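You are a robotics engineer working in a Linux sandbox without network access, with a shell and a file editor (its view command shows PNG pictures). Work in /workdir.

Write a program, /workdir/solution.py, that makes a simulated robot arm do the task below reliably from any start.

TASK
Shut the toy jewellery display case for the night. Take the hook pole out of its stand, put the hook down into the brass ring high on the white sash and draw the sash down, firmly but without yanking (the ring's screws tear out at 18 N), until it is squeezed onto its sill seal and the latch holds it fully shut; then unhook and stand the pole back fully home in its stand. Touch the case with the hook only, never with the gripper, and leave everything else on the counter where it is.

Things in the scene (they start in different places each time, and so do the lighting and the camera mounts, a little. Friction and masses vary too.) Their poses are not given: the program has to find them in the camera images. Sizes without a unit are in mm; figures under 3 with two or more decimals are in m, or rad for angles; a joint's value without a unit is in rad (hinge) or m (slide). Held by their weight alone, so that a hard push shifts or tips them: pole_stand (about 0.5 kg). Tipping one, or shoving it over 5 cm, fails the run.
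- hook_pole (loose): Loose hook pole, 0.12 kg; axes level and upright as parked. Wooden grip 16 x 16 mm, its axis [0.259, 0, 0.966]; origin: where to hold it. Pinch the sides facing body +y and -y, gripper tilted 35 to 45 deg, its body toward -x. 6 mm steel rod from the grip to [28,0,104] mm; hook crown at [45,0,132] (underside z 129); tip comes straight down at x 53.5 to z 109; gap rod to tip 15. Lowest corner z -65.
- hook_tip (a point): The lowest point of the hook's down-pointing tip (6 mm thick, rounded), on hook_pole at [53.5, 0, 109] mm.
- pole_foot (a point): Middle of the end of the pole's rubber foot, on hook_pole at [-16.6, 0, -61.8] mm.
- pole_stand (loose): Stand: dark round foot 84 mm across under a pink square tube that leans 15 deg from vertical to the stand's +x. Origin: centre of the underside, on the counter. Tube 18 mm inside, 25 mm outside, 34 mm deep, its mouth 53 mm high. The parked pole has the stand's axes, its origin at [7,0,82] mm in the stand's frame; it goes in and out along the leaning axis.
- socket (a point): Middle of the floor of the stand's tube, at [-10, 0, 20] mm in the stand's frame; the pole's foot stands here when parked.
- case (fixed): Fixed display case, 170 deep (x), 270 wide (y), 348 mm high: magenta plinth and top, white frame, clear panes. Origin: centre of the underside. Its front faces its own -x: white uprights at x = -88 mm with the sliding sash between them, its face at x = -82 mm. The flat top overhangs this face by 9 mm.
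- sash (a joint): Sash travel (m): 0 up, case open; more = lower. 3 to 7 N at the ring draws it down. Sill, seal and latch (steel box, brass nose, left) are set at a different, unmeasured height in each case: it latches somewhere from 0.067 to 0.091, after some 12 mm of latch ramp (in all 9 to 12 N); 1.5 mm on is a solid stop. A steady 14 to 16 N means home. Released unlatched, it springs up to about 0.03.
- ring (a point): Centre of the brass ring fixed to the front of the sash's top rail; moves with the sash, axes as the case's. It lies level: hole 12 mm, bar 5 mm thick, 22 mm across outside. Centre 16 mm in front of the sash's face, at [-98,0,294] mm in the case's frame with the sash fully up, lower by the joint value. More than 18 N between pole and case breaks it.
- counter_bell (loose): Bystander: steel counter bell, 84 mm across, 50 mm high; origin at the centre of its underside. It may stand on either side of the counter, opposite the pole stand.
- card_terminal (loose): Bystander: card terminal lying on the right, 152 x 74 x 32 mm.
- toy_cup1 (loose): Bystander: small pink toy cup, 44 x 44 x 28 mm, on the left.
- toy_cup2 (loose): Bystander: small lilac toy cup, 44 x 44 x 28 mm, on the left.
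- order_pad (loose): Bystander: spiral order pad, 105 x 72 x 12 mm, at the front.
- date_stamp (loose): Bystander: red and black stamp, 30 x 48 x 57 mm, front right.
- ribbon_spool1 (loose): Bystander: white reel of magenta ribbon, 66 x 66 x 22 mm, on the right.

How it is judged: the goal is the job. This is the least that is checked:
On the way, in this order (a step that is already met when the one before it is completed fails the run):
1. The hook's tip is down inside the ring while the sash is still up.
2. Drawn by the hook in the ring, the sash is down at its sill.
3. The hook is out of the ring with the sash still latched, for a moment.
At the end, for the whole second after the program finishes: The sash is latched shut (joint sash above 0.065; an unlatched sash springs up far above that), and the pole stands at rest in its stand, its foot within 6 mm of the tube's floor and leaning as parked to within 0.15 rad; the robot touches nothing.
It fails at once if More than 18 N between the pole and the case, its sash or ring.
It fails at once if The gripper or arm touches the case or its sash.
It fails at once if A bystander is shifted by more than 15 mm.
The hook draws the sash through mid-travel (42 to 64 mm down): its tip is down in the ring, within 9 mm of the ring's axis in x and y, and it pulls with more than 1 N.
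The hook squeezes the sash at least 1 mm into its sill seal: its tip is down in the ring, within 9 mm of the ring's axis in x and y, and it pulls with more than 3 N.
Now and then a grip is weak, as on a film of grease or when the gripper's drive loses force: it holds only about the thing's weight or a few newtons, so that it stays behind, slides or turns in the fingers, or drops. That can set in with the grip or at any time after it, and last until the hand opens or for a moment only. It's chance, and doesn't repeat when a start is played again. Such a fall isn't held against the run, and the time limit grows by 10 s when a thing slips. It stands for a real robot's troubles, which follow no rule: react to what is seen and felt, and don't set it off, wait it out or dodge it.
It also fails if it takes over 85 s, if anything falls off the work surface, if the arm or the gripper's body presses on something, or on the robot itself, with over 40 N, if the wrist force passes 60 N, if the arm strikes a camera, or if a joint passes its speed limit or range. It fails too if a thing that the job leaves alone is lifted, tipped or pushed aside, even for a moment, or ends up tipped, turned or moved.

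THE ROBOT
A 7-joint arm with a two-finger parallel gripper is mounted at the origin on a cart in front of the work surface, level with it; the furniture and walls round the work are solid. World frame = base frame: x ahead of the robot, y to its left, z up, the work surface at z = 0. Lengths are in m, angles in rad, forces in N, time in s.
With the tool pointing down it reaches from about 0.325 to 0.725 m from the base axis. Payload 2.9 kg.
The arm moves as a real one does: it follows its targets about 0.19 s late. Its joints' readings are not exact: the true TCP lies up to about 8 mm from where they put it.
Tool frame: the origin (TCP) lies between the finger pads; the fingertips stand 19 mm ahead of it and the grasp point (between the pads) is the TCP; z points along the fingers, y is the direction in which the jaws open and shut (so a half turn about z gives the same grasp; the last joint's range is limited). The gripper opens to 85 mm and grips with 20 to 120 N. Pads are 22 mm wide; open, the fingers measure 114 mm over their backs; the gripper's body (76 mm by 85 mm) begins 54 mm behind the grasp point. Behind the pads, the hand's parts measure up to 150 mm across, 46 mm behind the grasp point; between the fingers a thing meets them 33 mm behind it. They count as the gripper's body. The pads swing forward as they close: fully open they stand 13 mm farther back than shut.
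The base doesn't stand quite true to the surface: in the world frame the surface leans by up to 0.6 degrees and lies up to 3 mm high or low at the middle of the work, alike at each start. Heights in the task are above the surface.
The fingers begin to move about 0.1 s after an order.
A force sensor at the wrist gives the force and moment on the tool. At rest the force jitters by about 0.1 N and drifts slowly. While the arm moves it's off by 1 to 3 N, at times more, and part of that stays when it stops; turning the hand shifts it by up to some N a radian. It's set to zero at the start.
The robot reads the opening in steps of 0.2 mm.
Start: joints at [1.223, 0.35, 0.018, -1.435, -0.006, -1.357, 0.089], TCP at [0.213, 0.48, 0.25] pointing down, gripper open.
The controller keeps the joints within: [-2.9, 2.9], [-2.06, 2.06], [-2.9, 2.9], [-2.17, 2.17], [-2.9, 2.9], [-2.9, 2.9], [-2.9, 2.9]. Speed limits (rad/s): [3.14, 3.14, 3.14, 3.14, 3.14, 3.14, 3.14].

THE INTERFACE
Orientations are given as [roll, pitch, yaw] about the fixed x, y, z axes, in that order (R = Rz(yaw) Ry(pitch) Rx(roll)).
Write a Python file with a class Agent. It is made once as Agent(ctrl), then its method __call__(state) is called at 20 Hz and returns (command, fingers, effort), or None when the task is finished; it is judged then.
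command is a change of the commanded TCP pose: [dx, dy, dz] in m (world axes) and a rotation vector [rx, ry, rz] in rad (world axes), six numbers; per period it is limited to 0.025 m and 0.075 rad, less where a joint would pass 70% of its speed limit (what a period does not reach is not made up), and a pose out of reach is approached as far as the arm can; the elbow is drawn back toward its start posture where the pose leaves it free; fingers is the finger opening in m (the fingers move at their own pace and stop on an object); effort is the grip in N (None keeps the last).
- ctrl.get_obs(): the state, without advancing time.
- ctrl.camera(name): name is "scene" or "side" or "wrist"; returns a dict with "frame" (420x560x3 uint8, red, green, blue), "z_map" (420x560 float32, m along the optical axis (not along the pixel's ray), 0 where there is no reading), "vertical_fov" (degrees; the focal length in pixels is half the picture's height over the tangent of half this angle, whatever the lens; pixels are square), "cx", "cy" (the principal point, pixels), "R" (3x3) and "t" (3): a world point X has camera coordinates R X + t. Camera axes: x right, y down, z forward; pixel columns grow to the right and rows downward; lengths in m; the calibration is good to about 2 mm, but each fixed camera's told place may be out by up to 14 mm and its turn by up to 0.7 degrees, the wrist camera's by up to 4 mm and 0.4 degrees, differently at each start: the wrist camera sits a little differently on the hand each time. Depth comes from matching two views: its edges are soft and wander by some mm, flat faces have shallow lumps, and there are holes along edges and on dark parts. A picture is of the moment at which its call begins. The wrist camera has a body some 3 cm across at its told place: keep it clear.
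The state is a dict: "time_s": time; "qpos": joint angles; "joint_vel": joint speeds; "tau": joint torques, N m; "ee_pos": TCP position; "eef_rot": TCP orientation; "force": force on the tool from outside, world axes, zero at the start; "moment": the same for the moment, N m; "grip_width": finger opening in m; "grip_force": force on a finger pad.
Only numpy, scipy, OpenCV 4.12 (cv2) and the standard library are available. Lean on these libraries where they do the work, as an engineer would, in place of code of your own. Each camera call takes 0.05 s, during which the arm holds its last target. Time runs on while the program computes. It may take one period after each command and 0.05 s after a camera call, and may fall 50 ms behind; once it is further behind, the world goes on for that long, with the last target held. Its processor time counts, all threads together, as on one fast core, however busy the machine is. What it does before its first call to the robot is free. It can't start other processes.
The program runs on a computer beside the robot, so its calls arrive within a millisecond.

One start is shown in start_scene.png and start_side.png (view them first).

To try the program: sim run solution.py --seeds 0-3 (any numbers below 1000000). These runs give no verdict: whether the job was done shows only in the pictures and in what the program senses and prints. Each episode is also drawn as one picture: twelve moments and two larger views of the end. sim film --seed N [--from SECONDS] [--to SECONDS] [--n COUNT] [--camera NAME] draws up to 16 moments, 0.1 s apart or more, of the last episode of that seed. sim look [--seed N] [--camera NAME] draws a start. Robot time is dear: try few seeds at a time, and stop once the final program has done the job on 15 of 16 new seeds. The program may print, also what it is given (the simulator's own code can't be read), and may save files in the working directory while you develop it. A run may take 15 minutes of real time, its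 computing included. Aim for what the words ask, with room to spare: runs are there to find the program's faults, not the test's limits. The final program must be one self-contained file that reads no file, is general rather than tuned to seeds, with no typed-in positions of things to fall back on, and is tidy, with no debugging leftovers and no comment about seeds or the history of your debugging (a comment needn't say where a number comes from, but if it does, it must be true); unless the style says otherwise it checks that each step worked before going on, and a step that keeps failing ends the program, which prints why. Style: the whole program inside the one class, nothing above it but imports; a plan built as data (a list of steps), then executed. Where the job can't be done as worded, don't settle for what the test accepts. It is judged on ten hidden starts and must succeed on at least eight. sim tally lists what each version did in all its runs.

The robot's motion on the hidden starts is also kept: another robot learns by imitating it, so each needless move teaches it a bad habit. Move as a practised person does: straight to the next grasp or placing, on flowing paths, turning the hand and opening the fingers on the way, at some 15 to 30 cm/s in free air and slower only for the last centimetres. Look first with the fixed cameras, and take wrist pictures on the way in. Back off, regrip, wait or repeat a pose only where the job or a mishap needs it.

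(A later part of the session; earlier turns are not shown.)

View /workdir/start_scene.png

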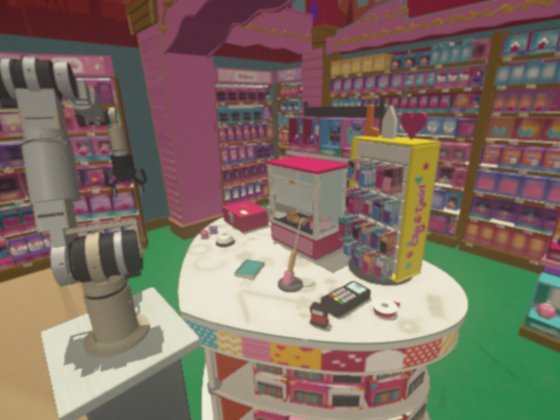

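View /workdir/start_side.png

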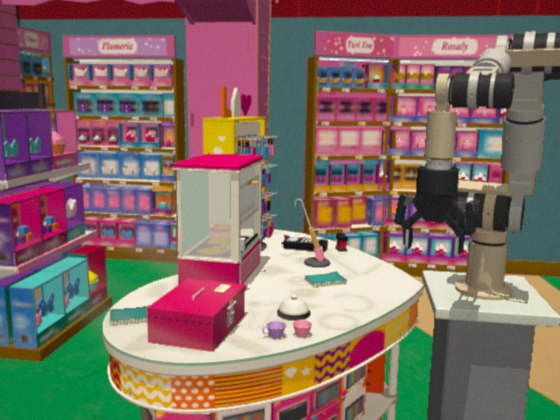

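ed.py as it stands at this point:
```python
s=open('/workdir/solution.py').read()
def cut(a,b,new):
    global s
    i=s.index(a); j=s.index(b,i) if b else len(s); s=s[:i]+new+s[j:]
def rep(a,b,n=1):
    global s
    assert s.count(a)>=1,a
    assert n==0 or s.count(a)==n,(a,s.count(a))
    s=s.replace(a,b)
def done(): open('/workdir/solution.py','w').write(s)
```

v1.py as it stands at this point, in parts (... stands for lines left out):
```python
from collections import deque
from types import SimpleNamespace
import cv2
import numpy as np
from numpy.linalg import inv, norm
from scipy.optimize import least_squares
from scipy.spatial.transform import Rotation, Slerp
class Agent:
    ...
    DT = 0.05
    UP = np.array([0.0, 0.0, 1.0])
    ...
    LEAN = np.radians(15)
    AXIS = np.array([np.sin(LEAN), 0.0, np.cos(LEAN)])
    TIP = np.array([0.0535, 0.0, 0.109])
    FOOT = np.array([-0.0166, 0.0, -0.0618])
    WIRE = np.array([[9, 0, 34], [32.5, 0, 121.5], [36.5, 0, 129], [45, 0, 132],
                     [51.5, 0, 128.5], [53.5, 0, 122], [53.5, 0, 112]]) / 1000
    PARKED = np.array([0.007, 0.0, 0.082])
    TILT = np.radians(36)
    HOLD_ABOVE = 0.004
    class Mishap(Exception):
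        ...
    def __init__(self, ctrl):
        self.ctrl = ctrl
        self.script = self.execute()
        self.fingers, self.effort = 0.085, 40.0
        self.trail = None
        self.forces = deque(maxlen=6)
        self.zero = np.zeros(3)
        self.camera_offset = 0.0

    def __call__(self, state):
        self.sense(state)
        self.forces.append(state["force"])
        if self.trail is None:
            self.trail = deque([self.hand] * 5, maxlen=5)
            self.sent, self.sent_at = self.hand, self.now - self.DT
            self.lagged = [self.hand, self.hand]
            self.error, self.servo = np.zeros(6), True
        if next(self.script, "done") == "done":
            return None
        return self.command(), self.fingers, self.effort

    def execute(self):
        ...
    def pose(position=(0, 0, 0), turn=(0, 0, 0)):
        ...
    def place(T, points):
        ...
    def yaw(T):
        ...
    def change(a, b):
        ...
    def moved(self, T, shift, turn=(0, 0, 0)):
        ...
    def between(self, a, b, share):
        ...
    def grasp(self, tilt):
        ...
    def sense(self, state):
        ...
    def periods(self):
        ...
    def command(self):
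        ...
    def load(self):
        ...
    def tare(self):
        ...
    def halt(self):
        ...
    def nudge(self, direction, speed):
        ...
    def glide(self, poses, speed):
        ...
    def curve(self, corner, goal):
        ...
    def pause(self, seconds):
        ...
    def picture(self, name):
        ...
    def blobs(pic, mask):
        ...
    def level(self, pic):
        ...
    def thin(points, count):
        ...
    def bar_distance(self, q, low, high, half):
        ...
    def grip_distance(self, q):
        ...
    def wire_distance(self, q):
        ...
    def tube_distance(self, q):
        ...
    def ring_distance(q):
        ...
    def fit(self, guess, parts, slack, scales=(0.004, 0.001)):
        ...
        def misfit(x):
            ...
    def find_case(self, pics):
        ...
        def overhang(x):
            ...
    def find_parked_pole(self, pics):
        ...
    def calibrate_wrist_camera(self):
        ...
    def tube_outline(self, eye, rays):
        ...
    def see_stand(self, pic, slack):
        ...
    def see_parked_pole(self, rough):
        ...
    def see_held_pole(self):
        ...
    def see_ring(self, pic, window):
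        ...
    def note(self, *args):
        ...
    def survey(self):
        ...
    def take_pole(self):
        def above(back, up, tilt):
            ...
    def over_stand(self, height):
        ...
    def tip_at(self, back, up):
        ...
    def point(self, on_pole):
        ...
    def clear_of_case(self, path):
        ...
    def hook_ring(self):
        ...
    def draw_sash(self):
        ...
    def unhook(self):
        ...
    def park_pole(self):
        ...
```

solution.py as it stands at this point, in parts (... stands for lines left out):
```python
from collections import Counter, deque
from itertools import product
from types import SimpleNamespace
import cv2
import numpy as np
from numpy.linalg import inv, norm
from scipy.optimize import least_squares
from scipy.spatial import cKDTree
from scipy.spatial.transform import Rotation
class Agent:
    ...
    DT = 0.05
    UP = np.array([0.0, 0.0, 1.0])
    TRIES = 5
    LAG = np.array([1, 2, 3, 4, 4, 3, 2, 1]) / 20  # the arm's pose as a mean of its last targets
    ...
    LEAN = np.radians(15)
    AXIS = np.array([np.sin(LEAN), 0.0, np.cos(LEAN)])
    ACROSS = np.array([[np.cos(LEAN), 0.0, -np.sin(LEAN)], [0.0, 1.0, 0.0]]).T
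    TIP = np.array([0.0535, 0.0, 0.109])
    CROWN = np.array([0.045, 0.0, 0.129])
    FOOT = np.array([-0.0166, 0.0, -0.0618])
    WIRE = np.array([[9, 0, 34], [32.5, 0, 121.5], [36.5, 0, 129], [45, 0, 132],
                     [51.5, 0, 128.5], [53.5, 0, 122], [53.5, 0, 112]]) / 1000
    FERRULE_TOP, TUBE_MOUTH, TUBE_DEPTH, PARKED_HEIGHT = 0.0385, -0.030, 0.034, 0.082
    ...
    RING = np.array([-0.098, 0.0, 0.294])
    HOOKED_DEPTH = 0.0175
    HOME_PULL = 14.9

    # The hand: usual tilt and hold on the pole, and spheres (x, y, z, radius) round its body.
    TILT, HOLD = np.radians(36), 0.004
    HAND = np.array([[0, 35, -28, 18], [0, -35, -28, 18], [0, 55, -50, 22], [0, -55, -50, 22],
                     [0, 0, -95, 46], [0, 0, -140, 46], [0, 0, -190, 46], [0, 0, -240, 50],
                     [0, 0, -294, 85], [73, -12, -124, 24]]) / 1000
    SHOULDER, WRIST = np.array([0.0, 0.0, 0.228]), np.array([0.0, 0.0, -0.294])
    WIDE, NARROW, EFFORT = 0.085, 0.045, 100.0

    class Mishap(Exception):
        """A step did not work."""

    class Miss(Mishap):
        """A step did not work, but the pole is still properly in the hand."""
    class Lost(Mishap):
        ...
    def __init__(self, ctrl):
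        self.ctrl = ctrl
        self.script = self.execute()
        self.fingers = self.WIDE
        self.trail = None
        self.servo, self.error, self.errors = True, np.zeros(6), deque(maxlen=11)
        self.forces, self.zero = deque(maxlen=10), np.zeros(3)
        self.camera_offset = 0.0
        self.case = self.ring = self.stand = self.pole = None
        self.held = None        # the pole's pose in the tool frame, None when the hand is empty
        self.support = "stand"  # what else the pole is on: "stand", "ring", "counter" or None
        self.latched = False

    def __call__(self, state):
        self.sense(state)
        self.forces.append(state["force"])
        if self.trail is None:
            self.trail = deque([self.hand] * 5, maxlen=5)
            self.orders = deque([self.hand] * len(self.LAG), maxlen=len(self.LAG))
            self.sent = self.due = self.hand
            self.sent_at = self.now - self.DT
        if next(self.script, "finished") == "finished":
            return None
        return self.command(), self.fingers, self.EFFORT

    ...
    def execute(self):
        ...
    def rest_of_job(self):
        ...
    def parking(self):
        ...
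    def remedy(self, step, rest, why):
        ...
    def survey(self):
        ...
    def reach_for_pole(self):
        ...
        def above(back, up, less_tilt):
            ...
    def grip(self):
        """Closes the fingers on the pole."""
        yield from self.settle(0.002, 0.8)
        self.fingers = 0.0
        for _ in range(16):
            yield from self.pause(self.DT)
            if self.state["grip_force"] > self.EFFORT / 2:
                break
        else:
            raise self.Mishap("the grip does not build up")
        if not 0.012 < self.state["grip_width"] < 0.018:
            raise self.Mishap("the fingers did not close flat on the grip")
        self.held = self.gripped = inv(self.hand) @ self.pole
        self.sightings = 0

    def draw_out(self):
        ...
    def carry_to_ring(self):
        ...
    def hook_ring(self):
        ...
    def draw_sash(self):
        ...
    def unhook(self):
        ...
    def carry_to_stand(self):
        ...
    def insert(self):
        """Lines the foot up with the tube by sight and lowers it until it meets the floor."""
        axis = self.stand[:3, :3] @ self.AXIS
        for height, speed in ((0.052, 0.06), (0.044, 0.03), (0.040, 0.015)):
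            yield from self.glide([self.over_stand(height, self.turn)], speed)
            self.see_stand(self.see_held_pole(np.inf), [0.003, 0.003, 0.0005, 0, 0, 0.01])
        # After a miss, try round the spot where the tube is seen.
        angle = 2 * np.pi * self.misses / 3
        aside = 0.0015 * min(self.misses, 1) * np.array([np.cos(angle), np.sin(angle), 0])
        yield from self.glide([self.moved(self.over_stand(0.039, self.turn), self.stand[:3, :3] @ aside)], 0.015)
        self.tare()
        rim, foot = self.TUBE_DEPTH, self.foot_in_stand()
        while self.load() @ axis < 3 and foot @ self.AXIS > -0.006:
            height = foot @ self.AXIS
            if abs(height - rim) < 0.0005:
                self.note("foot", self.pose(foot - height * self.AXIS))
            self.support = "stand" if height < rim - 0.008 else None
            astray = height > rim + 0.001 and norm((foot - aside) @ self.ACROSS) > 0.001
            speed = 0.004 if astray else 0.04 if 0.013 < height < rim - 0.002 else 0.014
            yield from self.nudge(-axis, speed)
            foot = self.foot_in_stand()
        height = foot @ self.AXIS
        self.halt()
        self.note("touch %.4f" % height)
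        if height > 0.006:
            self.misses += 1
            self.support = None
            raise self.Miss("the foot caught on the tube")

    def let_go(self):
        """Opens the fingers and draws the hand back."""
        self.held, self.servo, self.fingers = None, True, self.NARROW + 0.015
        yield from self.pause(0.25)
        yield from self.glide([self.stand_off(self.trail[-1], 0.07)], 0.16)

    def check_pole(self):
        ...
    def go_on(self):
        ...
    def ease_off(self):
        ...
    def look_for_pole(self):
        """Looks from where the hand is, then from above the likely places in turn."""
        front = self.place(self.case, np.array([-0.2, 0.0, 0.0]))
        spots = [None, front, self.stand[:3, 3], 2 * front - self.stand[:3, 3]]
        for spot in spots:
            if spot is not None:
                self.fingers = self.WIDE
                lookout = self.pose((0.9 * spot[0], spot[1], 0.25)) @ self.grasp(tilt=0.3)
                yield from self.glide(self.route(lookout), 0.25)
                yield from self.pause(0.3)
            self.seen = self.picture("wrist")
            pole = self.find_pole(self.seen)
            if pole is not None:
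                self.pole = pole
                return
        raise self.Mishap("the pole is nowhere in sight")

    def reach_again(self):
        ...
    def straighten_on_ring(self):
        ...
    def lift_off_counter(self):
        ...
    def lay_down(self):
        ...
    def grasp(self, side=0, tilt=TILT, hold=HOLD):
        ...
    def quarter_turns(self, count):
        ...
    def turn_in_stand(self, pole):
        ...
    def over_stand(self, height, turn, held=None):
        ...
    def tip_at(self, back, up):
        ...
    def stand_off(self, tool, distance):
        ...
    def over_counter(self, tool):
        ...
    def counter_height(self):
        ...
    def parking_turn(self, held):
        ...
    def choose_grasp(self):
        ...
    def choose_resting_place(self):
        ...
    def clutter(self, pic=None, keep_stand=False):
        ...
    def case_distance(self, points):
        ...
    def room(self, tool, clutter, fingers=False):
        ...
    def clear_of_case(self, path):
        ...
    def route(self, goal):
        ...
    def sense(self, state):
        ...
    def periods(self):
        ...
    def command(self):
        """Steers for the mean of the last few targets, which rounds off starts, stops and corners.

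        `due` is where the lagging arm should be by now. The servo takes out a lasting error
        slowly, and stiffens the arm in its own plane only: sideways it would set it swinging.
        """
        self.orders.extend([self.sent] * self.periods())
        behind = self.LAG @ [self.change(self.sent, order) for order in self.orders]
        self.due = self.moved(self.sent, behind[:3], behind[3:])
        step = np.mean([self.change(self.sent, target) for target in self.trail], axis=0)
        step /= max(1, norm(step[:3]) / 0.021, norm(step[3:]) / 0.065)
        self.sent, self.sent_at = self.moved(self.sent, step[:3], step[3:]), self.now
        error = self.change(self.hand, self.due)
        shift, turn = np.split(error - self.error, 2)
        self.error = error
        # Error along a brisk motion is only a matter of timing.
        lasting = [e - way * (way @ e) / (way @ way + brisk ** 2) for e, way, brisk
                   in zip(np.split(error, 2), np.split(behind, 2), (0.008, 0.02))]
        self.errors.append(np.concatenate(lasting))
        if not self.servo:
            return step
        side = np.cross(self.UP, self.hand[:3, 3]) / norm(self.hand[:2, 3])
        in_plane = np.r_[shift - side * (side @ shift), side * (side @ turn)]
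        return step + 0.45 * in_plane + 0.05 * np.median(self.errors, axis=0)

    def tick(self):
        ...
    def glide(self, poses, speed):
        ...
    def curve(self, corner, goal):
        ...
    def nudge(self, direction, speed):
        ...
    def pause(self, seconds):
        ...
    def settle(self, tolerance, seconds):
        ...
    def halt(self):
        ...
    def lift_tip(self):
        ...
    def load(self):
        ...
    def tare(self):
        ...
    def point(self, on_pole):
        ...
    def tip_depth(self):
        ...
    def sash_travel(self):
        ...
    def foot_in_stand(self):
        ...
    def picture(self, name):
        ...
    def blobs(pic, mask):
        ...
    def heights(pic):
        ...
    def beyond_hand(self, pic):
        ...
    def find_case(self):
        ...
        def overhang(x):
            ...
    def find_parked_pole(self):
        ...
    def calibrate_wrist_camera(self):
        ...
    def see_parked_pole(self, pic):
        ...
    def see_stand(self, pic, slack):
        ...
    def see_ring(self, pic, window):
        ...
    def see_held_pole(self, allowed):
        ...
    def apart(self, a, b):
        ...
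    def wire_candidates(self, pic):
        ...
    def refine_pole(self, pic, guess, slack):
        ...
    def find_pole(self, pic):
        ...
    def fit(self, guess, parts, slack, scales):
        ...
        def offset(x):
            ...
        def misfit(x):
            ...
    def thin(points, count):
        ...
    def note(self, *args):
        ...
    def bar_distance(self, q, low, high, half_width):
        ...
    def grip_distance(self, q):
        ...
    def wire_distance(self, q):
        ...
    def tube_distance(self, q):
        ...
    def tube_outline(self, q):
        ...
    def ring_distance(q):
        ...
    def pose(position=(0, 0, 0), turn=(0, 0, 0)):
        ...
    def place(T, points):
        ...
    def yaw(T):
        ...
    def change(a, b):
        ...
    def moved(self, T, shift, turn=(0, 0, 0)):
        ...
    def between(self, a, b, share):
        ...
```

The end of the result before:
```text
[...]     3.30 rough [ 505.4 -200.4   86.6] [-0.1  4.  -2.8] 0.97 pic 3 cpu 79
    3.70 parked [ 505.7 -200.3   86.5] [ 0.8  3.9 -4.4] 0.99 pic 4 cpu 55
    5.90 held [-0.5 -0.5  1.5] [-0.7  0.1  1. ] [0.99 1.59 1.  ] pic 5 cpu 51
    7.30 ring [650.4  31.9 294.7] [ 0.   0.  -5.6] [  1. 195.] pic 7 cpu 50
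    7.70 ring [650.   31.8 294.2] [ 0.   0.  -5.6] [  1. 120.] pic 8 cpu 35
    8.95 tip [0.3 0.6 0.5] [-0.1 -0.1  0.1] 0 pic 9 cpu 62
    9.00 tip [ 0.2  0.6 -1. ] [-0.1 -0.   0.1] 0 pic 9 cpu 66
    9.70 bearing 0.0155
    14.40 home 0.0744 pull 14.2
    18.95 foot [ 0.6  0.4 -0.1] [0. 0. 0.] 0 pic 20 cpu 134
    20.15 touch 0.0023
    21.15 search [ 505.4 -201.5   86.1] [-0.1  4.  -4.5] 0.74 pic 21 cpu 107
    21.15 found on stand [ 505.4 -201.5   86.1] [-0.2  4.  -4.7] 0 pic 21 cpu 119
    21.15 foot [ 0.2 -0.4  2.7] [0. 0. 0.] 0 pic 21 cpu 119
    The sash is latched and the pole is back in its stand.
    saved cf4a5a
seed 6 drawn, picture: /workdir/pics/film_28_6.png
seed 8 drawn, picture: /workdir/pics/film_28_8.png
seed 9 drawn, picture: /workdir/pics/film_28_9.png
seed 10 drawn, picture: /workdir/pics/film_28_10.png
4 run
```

```bash
cd /workdir; python3 plot.py 2046 3562 cf4a
```

View /workdir/a.png

View /workdir/pics/film_28_9.png

```text
2046 max qv 0.9011357694111228 joint 7 t 1.5 q4min -2.0001924720727606 q6max -0.08242416962030011
3562 max qv -1.5859011127725973 joint 7 t 5.2583 q4min -1.9918496610354417 q6max -0.1429637207695492
cf4a max qv 1.3392213604475167 joint 7 t 6.65 q4min -2.067971905432289 q6max -0.11905258802470581
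```

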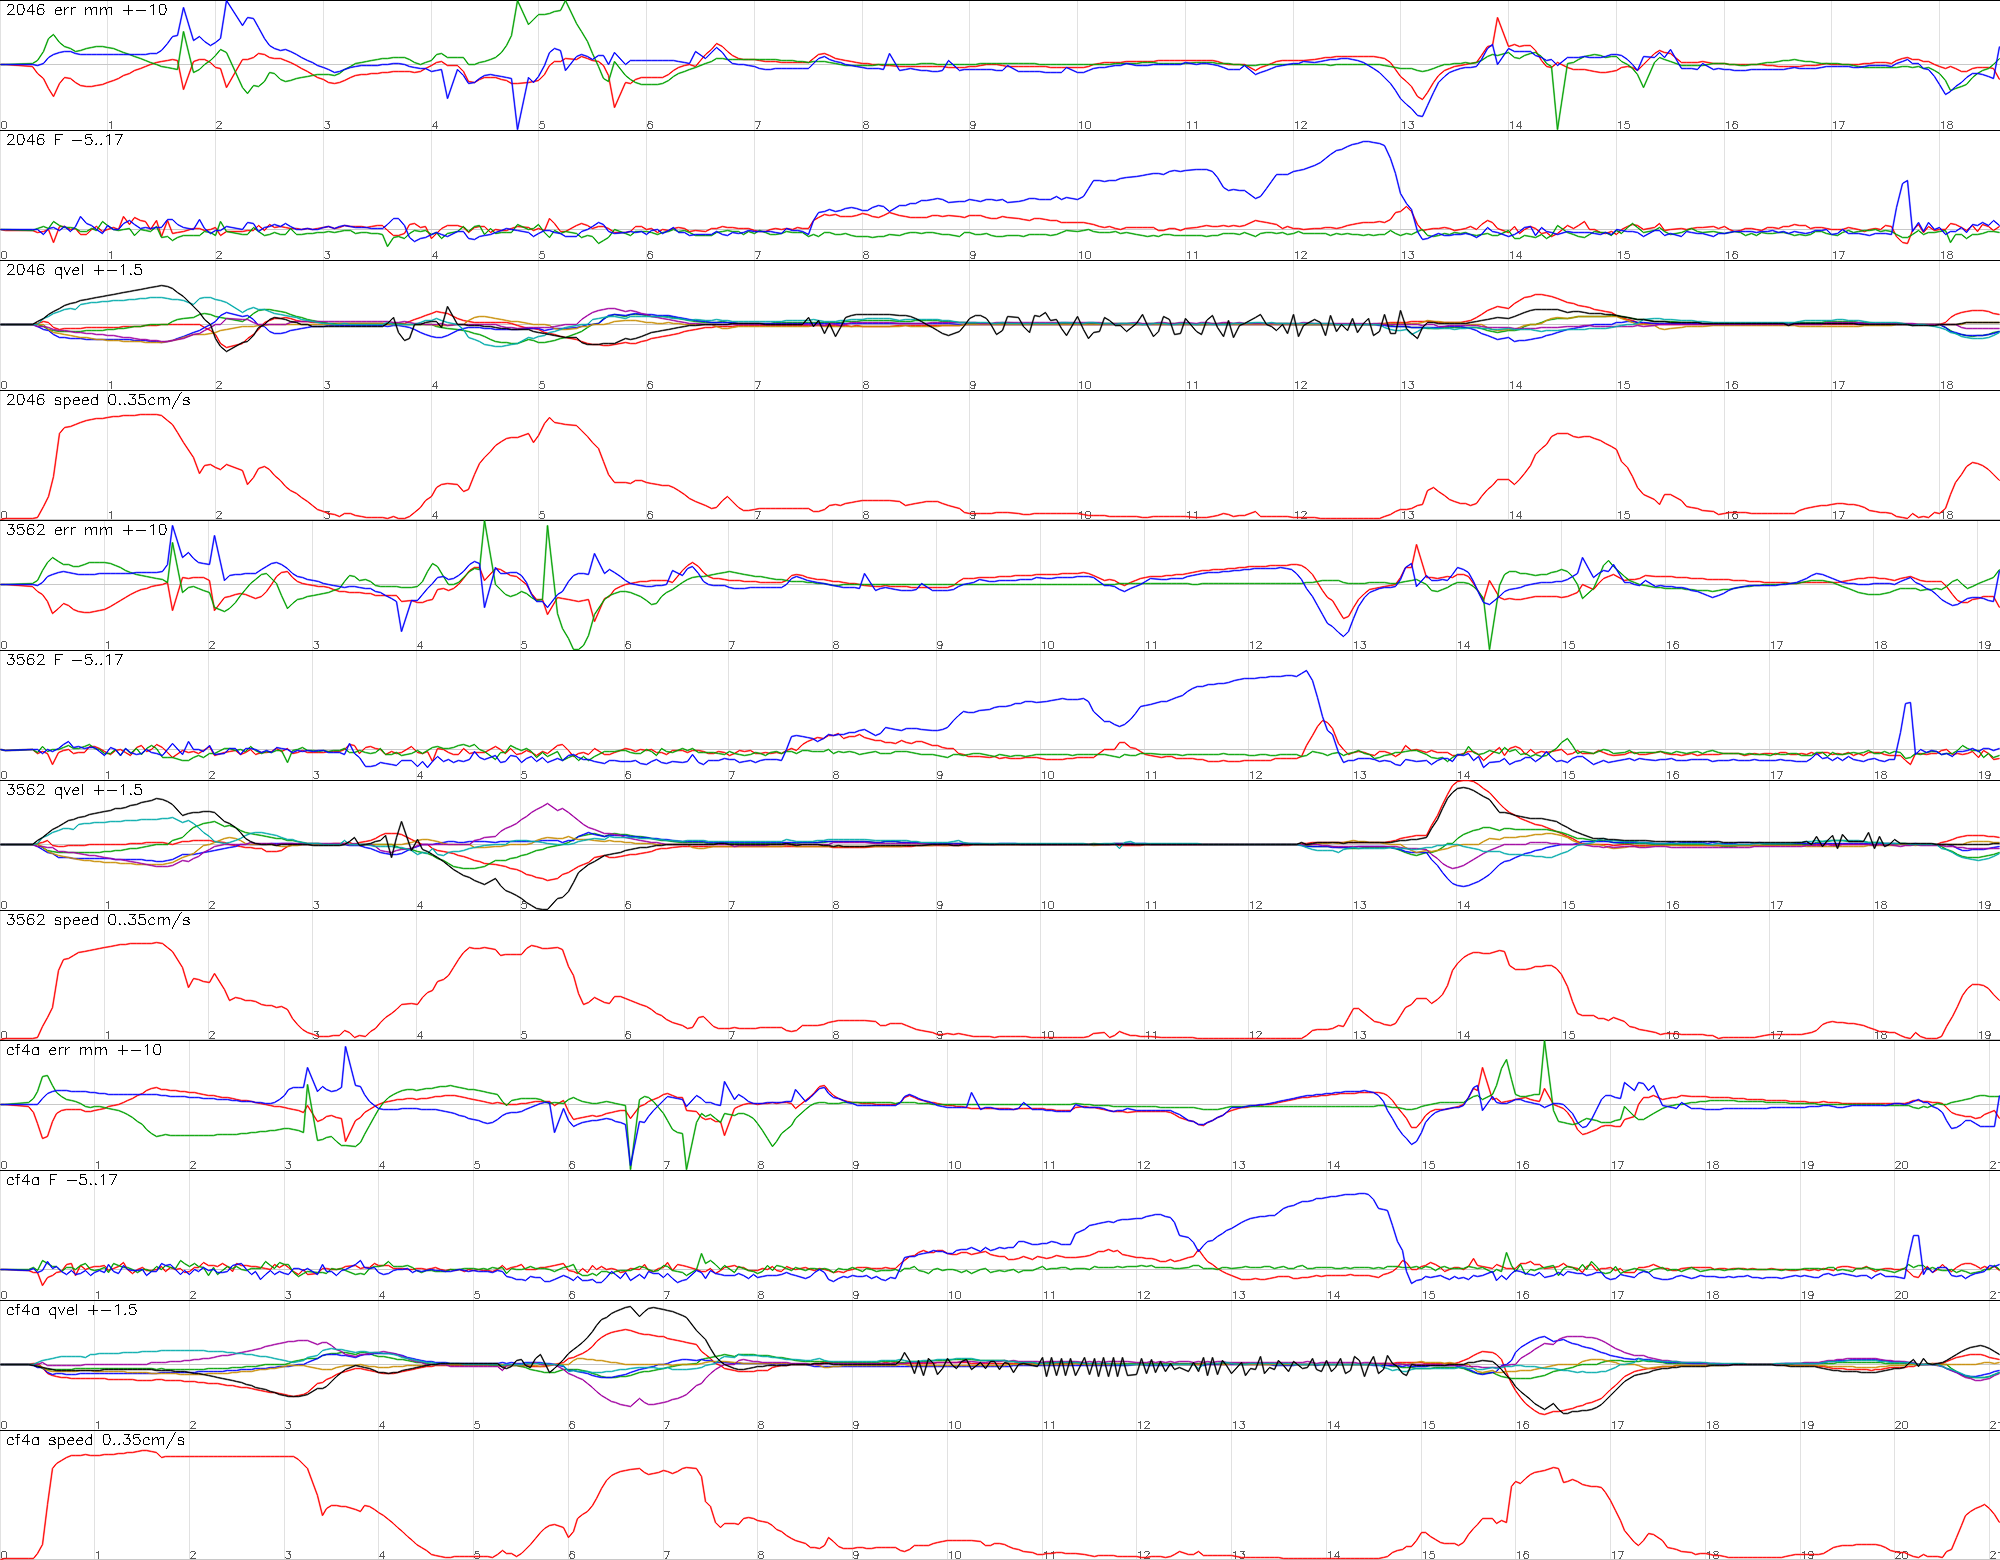

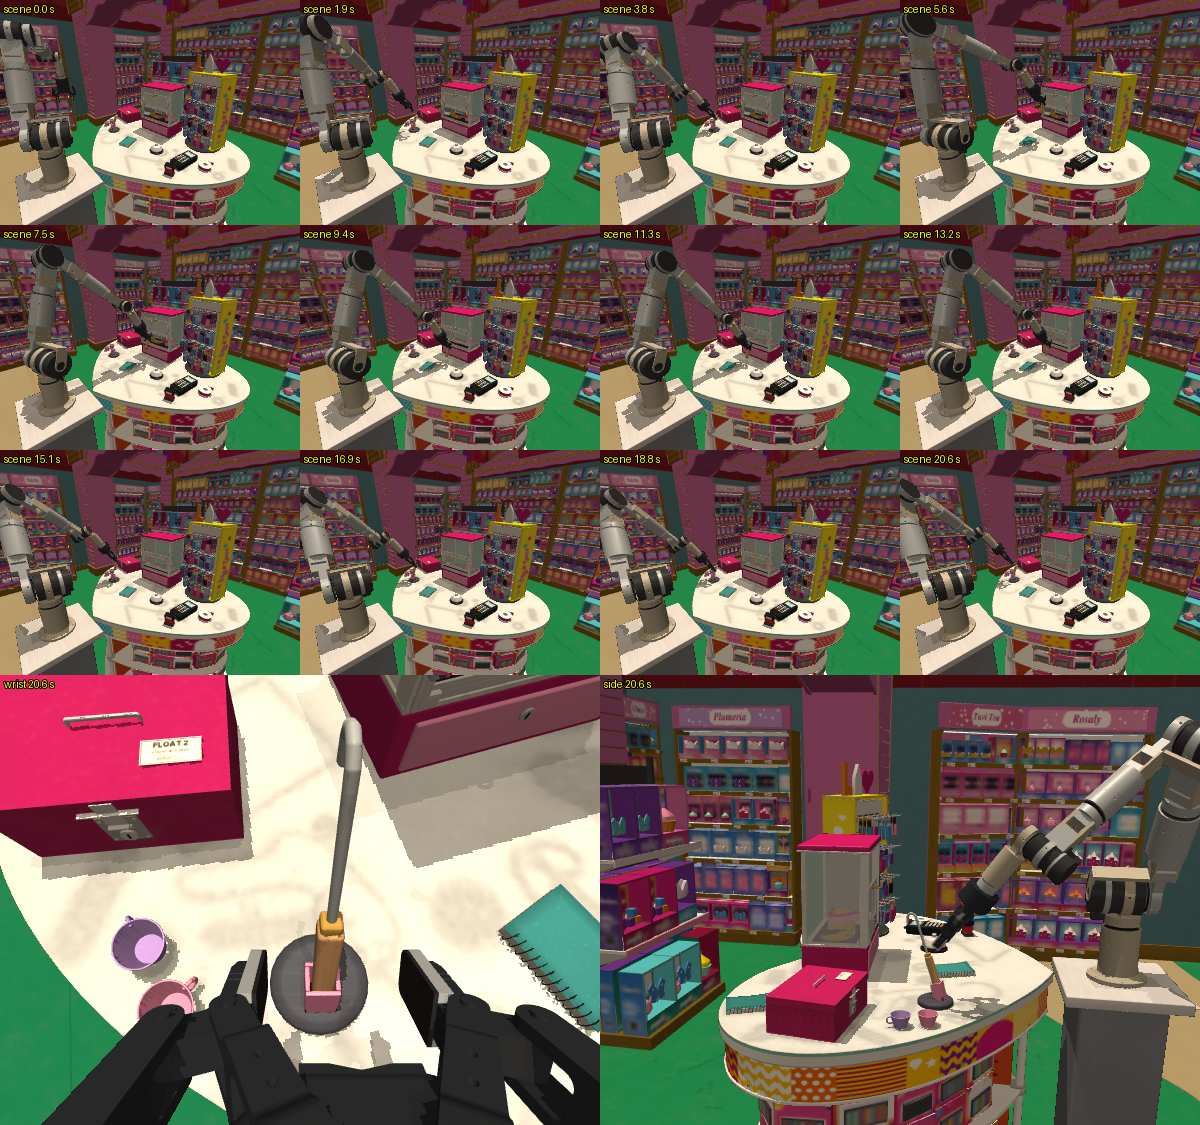

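```bash
cd /workdir; python3 - <<'E'
from ed import *
rep("    WIDE, NARROW, EFFORT = 0.085, 0.045, 100.0","    WIDE, NARROW = 0.085, 0.045\n    GENTLE, FIRM = 20.0, 100.0")
rep("        self.fingers = self.WIDE\n        self.trail = None","        self.fingers, self.effort = self.WIDE, self.GENTLE\n        self.trail = None")
rep("self.fingers, self.EFFORT","self.fingers, self.effort")
cut('''        yield from self.settle(0.002, 0.8)
        self.fingers = 0.0''','''        if not 0.012''','''        self.fingers = 0.026
        yield from self.settle(0.002, 0.8)
        # Close gently, so that the pole lines up with the pads before they bite.
        for self.fingers in (0.022, 0.019, 0.016, 0.013, 0.0):
            yield from self.pause(self.DT)
        for _ in range(14):
            if self.state["grip_force"] > 5:
                self.effort = min(self.FIRM, self.effort + 40)
            yield from self.pause(self.DT)
            if self.state["grip_force"] > self.FIRM / 2:
                break
        else:
            raise self.Mishap("the grip does not build up")
        self.effort = self.FIRM
''')
rep('''        self.held, self.servo, self.fingers = None, True, self.NARROW + 0.015
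''','''        self.held, self.servo = None, True
        self.fingers, self.effort = self.NARROW + 0.015, self.GENTLE
''')
rep("deque(maxlen=11)","deque(maxlen=9)")
rep("0.05 * np.median(self.errors","0.06 * np.median(self.errors")
rep("@ self.ACROSS) > 0.001\n            speed = 0.004","@ self.ACROSS) > 0.0012\n            speed = 0.005")
done()
E
cat > inj.sh <<'E'
#!/bin/bash
# inj.sh name seeds step delay duration width
cat solution.py devtail.py > dev_$1.py
cat >> dev_$1.py <<EOF
Dev=Agent
class Agent(Dev):
    t_inj=None; over=False
    def $3(s):
        if s.t_inj is None: s.t_inj=s.now+$4
        return (yield from Dev.$3(s))
    def __call__(s,st):
        r=super().__call__(st)
        if r is not None and s.t_inj is not None and not s.over and s.now>=s.t_inj:
            if s.now>s.t_inj+$5 or r[1]>0.03: s.over=True; print('%.2f injection ends'%s.now)
            else: r=(r[0],max(r[1],$6),r[2])
        return r
EOF
sim run dev_$1.py --seeds $2 > out_$1.txt 2>&1
E
chmod +x inj.sh
./inj.sh a 10 draw_sash 2.0 99 0.0162; ./inj.sh b 6 draw_out 0 99 0.0175;  ./inj.sh c 2 carry_to_ring 0.5 0.4 0.02; cat out_a.txt out_b.txt out_c.txt
```

```text
seed 10: ran (28.9 s, 0.15 s of it while the program computed)
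  peaks (forces smoothed over 0.04 s; joint_speed as a share of its limit): {'wrist_N': 16.37, 'joint_speed': 0.42}
  printed:
    0.20 case [745.3  36.3   0. ] [ 0.   0.  -5.6] 0 pic 2 cpu 11
    0.20 pole [ 502.  -197.3   82. ] [0. 0. 0.] 0 pic 2 cpu 11
    3.25 rough [ 505.2 -201.5   86.1] [-0.1  4.1 -3.6] 0.99 pic 3 cpu 124
    3.65 parked [ 505.4 -200.7   86.1] [ 0.6  4.1 -4.2] 1.0 pic 4 cpu 99
    5.85 held [-0.2  0.5  3. ] [ 0.3 -0.2 -0.6] [0.99 2.   1.  ] pic 5 cpu 23
    7.20 ring [650.3  32.3 294.9] [ 0.   0.  -5.6] [  1. 205.] pic 7 cpu 51
    7.60 ring [650.3  31.6 294.2] [ 0.   0.  -5.6] [  1. 138.] pic 8 cpu 70
    8.85 tip [0.3 0.9 0.6] [-0.1 -0.   0.2] 0 pic 9 cpu 85
    8.90 tip [ 0.2  0.9 -1. ] [-0.1 -0.   0.2] 0 pic 9 cpu 90
    9.55 bearing 0.0146
    11.80 held [ 7.4 -0.7 10.7] [-0.4 -3.5 -0.5] [ 0.99 13.74  1.  ] pic 13 cpu 43
    12.35 held [20.5 -0.4 15.5] [-0.8 -6.  -2.7] [ 0.97 29.57  1.  ] pic 14 cpu 39
    12.3 s, draw_sash: the pole has slipped 30 mm in the fingers
    12.35 injection ends
    13.35 search [645.2  29.1 110.7] [ -0.9 -20.7 -11.4] 0.64 pic 15 cpu 126
    13.35 found on ring [645.1  29.  110.7] [ -0.9 -20.7 -11.5] 0 pic 15 cpu 146
    13.35 foot [151.2 238.6  24. ] [0. 0. 0.] 0 pic 15 cpu 146
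    14.35 again [644.2  35.5 108.5] [  1.4 -19.5 -10.8] 0.99 pic 16 cpu 55
    17.40 held [11.3 -0.4 -2. ] [ 0.2 -3.8  0.7] [1.   3.72 1.  ] pic 17 cpu 35
    20.70 home 0.0743 pull 14.2
    25.25 foot [ 0.5  0.3 -0.1] [0. 0. 0.] 0 pic 26 cpu 175
    25.30 foot [ 0.4  0.1 -0.1] [0. 0. 0.] 0 pic 26 cpu 179
    26.50 touch 0.0026
    27.50 search [ 505.  -200.7   86.5] [-0.2  4.1 -4.9] 0.78 pic 27 cpu 131
    27.50 found on stand [ 505.  -200.7   86.4] [-0.2  4.1 -4.6] 0 pic 27 cpu 147
    27.50 foot [ 0.2 -0.   3.2] [0. 0. 0.] 0 pic 27 cpu 147
    The sash is latched and the pole is back in its stand.
    weak drive 11.7 12.25 11
    saved cf4a5a
seed 10 drawn, picture: /workdir/pics/film_29_10.png
1 run
seed 6: ran (23.93 s, 0.23 s of it while the program computed)
  peaks (forces smoothed over 0.04 s; joint_speed as a share of its limit): {'wrist_N': 14.52, 'joint_speed': 0.29}
  printed:
    0.20 case [711.   46.4   0. ] [ 0.   0.  -2.4] 0 pic 2 cpu 11
    0.20 pole [507.6 258.1  82. ] [0. 0. 0.] 0 pic 2 cpu 15
    1.70 rough [511.5 254.   88.4] [ 0.4  4.4 10.2] 0.98 pic 3 cpu 71
    2.10 stand [506.5 252.5  87.2] [0.  0.  6.6] [  0.84 515.   126.  ] pic 4 cpu 43
    2.10 parked [511.8 253.8  89.1] [-0.7  4.5  7. ] 0.98 pic 4 cpu 59
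    3.90 held [ 5.1 -1.1 -0.3] [-1.5  2.8  1. ] [ 0.88 10.75  1.  ] pic 5 cpu 51
    3.9 s, draw_out: the pole has slipped 11 mm in the fingers
    3.90 injection ends
    4.90 search [511.4 258.8  89.1] [-2.3  4.5  8.1] 0.69 pic 6 cpu 127
    4.90 found on stand [511.3 259.2  89.1] [-2.5  4.4  7.2] 0 pic 6 cpu 147
    4.90 foot [0.9 3.2 3.5] [0. 0. 0.] 0 pic 6 cpu 147
    5.71 again [511.4 258.4  88.7] [-3.1  4.4  7.5] 0.99 pic 7 cpu 27
    5.71 stand [506.6 253.9  87.3] [0.  0.  9.5] [  0.88 548.   142.  ] pic 7 cpu 47
    7.66 held [ 1.5 -0.5  0.7] [-0.3  0.   1.4] [1.   2.24 1.  ] pic 8 cpu 26
    8.81 ring [627.9  38.3 299. ] [ 0.   0.  -2.4] [  0.98 266.  ] pic 10 cpu 58
    9.26 ring [627.8  38.1 300.2] [ 0.   0.  -2.4] [  1. 251.] pic 11 cpu 39
    10.76 tip [0.6 2.1 0.4] [ 0.1 -0.   0.2] 0 pic 12 cpu 113
    10.81 tip [ 0.5  1.9 -0.9] [ 0.1 -0.   0.2] 0 pic 12 cpu 121
    11.46 bearing 0.0138
    16.61 home 0.0841 pull 15.0
    20.31 foot [-0.1  0.1  0. ] [0. 0. 0.] 0 pic 25 cpu 84
    20.36 foot [-0.1  0.2  0. ] [0. 0. 0.] 0 pic 25 cpu 89
    21.56 touch 0.0022
    22.56 search [512.4 256.3  87.8] [0.4 4.6 9.8] 0.79 pic 26 cpu 91
    22.56 found on stand [512.4 256.3  87.8] [0.4 4.6 9.9] 0 pic 26 cpu 103
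    22.56 foot [-0.4  0.6  2.2] [0. 0. 0.] 0 pic 26 cpu 103
    The sash is latched and the pole is back in its stand.
    weak drive 3.5 3.8 7
    saved 204608
seed 6 drawn, picture: /workdir/pics/film_30_6.png
1 run
seed 2: ran (14.32 s, 0.67 s of it while the program computed)
  peaks (forces smoothed over 0.04 s; joint_speed as a share of its limit): {'wrist_N': 5.22, 'joint_speed': 0.54}
  printed:
    0.20 case [701.4  38.5   0. ] [ 0.   0.  -7.1] 0 pic 2 cpu 15
    0.20 pole [ 508.4 -165.6   82. ] [0. 0. 0.] 0 pic 2 cpu 15
    3.15 rough [ 507.6 -168.5   87.1] [ -0.2   2.3 -10.3] 0.96 pic 3 cpu 55
    3.55 parked [ 508.7 -169.3   87.2] [-0.1  1.6 -9.6] 0.96 pic 4 cpu 75
    5.25 held [-0.1 -1.3  0.4] [-0.8  2.4  0.2] [1.   6.67 1.  ] pic 5 cpu 31
    6.05 held [ 0.3 -1.1  0.2] [-1.   2.4  0.1] [0.94 7.39 2.  ] pic 6 cpu 35
    6.30 injection ends
    6.5 s, carry_to_ring: the grip has slid out of the fingers
    7.50 search [583.5  10.8   9.4] [145.3 -71.6 145.8] 0.38 pic 7 cpu 111
    7.50 found on counter [580.   19.3   9.4] [145.6 -71.5 145.6] 0 pic 7 cpu 143
    7.50 foot [ 94.4 141.9 -13.9] [0. 0. 0.] 0 pic 7 cpu 143
    7.5 s, reach_again: there is no room for the hand round the pole
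    9.59 search [575.7  29.2  10.4] [  91.6   -5.3 -172.1] 0.84 pic 9 cpu 95
    9.59 found on counter [575.7  29.1  10.5] [  91.3   -2.9 -172.3] 0 pic 9 cpu 118
    9.59 foot [ 88.8 151.  -12.7] [0. 0. 0.] 0 pic 9 cpu 118
    9.6 s, reach_again: there is no room for the hand round the pole
    10.68 search [575.5  29.9  11. ] [  90.1    0.7 -172.1] 0.77 pic 10 cpu 130
    10.68 found on counter [575.7  29.5  11. ] [  90.1    1.  -172.1] 0 pic 10 cpu 146
    10.68 foot [ 89.  151.5 -12.4] [0. 0. 0.] 0 pic 10 cpu 150
    10.7 s, reach_again: there is no room for the hand round the pole
    11.78 search [575.5  30.8  10.9] [  91.5   -3.5 -172. ] 0.78 pic 11 cpu 115
    11.78 found on counter [575.6  30.6  10.9] [  91.5   -3.3 -172.1] 0 pic 11 cpu 131
    11.78 foot [ 88.7 152.6 -12.2] [0. 0. 0.] 0 pic 11 cpu 131
    11.8 s, reach_again: there is no room for the hand round the pole
    12.87 search [575.7  30.5  10.9] [  92.4   -6.4 -172.3] 0.78 pic 12 cpu 203
    12.87 found on counter [576.   30.   10.9] [  92.1   -4.3 -172.3] 0 pic 12 cpu 227
    12.87 foot [ 89.  151.9 -11.8] [0. 0. 0.] 0 pic 12 cpu 231
    12.9 s, reach_again: there is no room for the hand round the pole
    Giving up: reach_again keeps failing.
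    weak drive 6.0 6.45 9
    saved 7f129f
seed 2 drawn, picture: /workdir/pics/film_31_2.png
1 run
```

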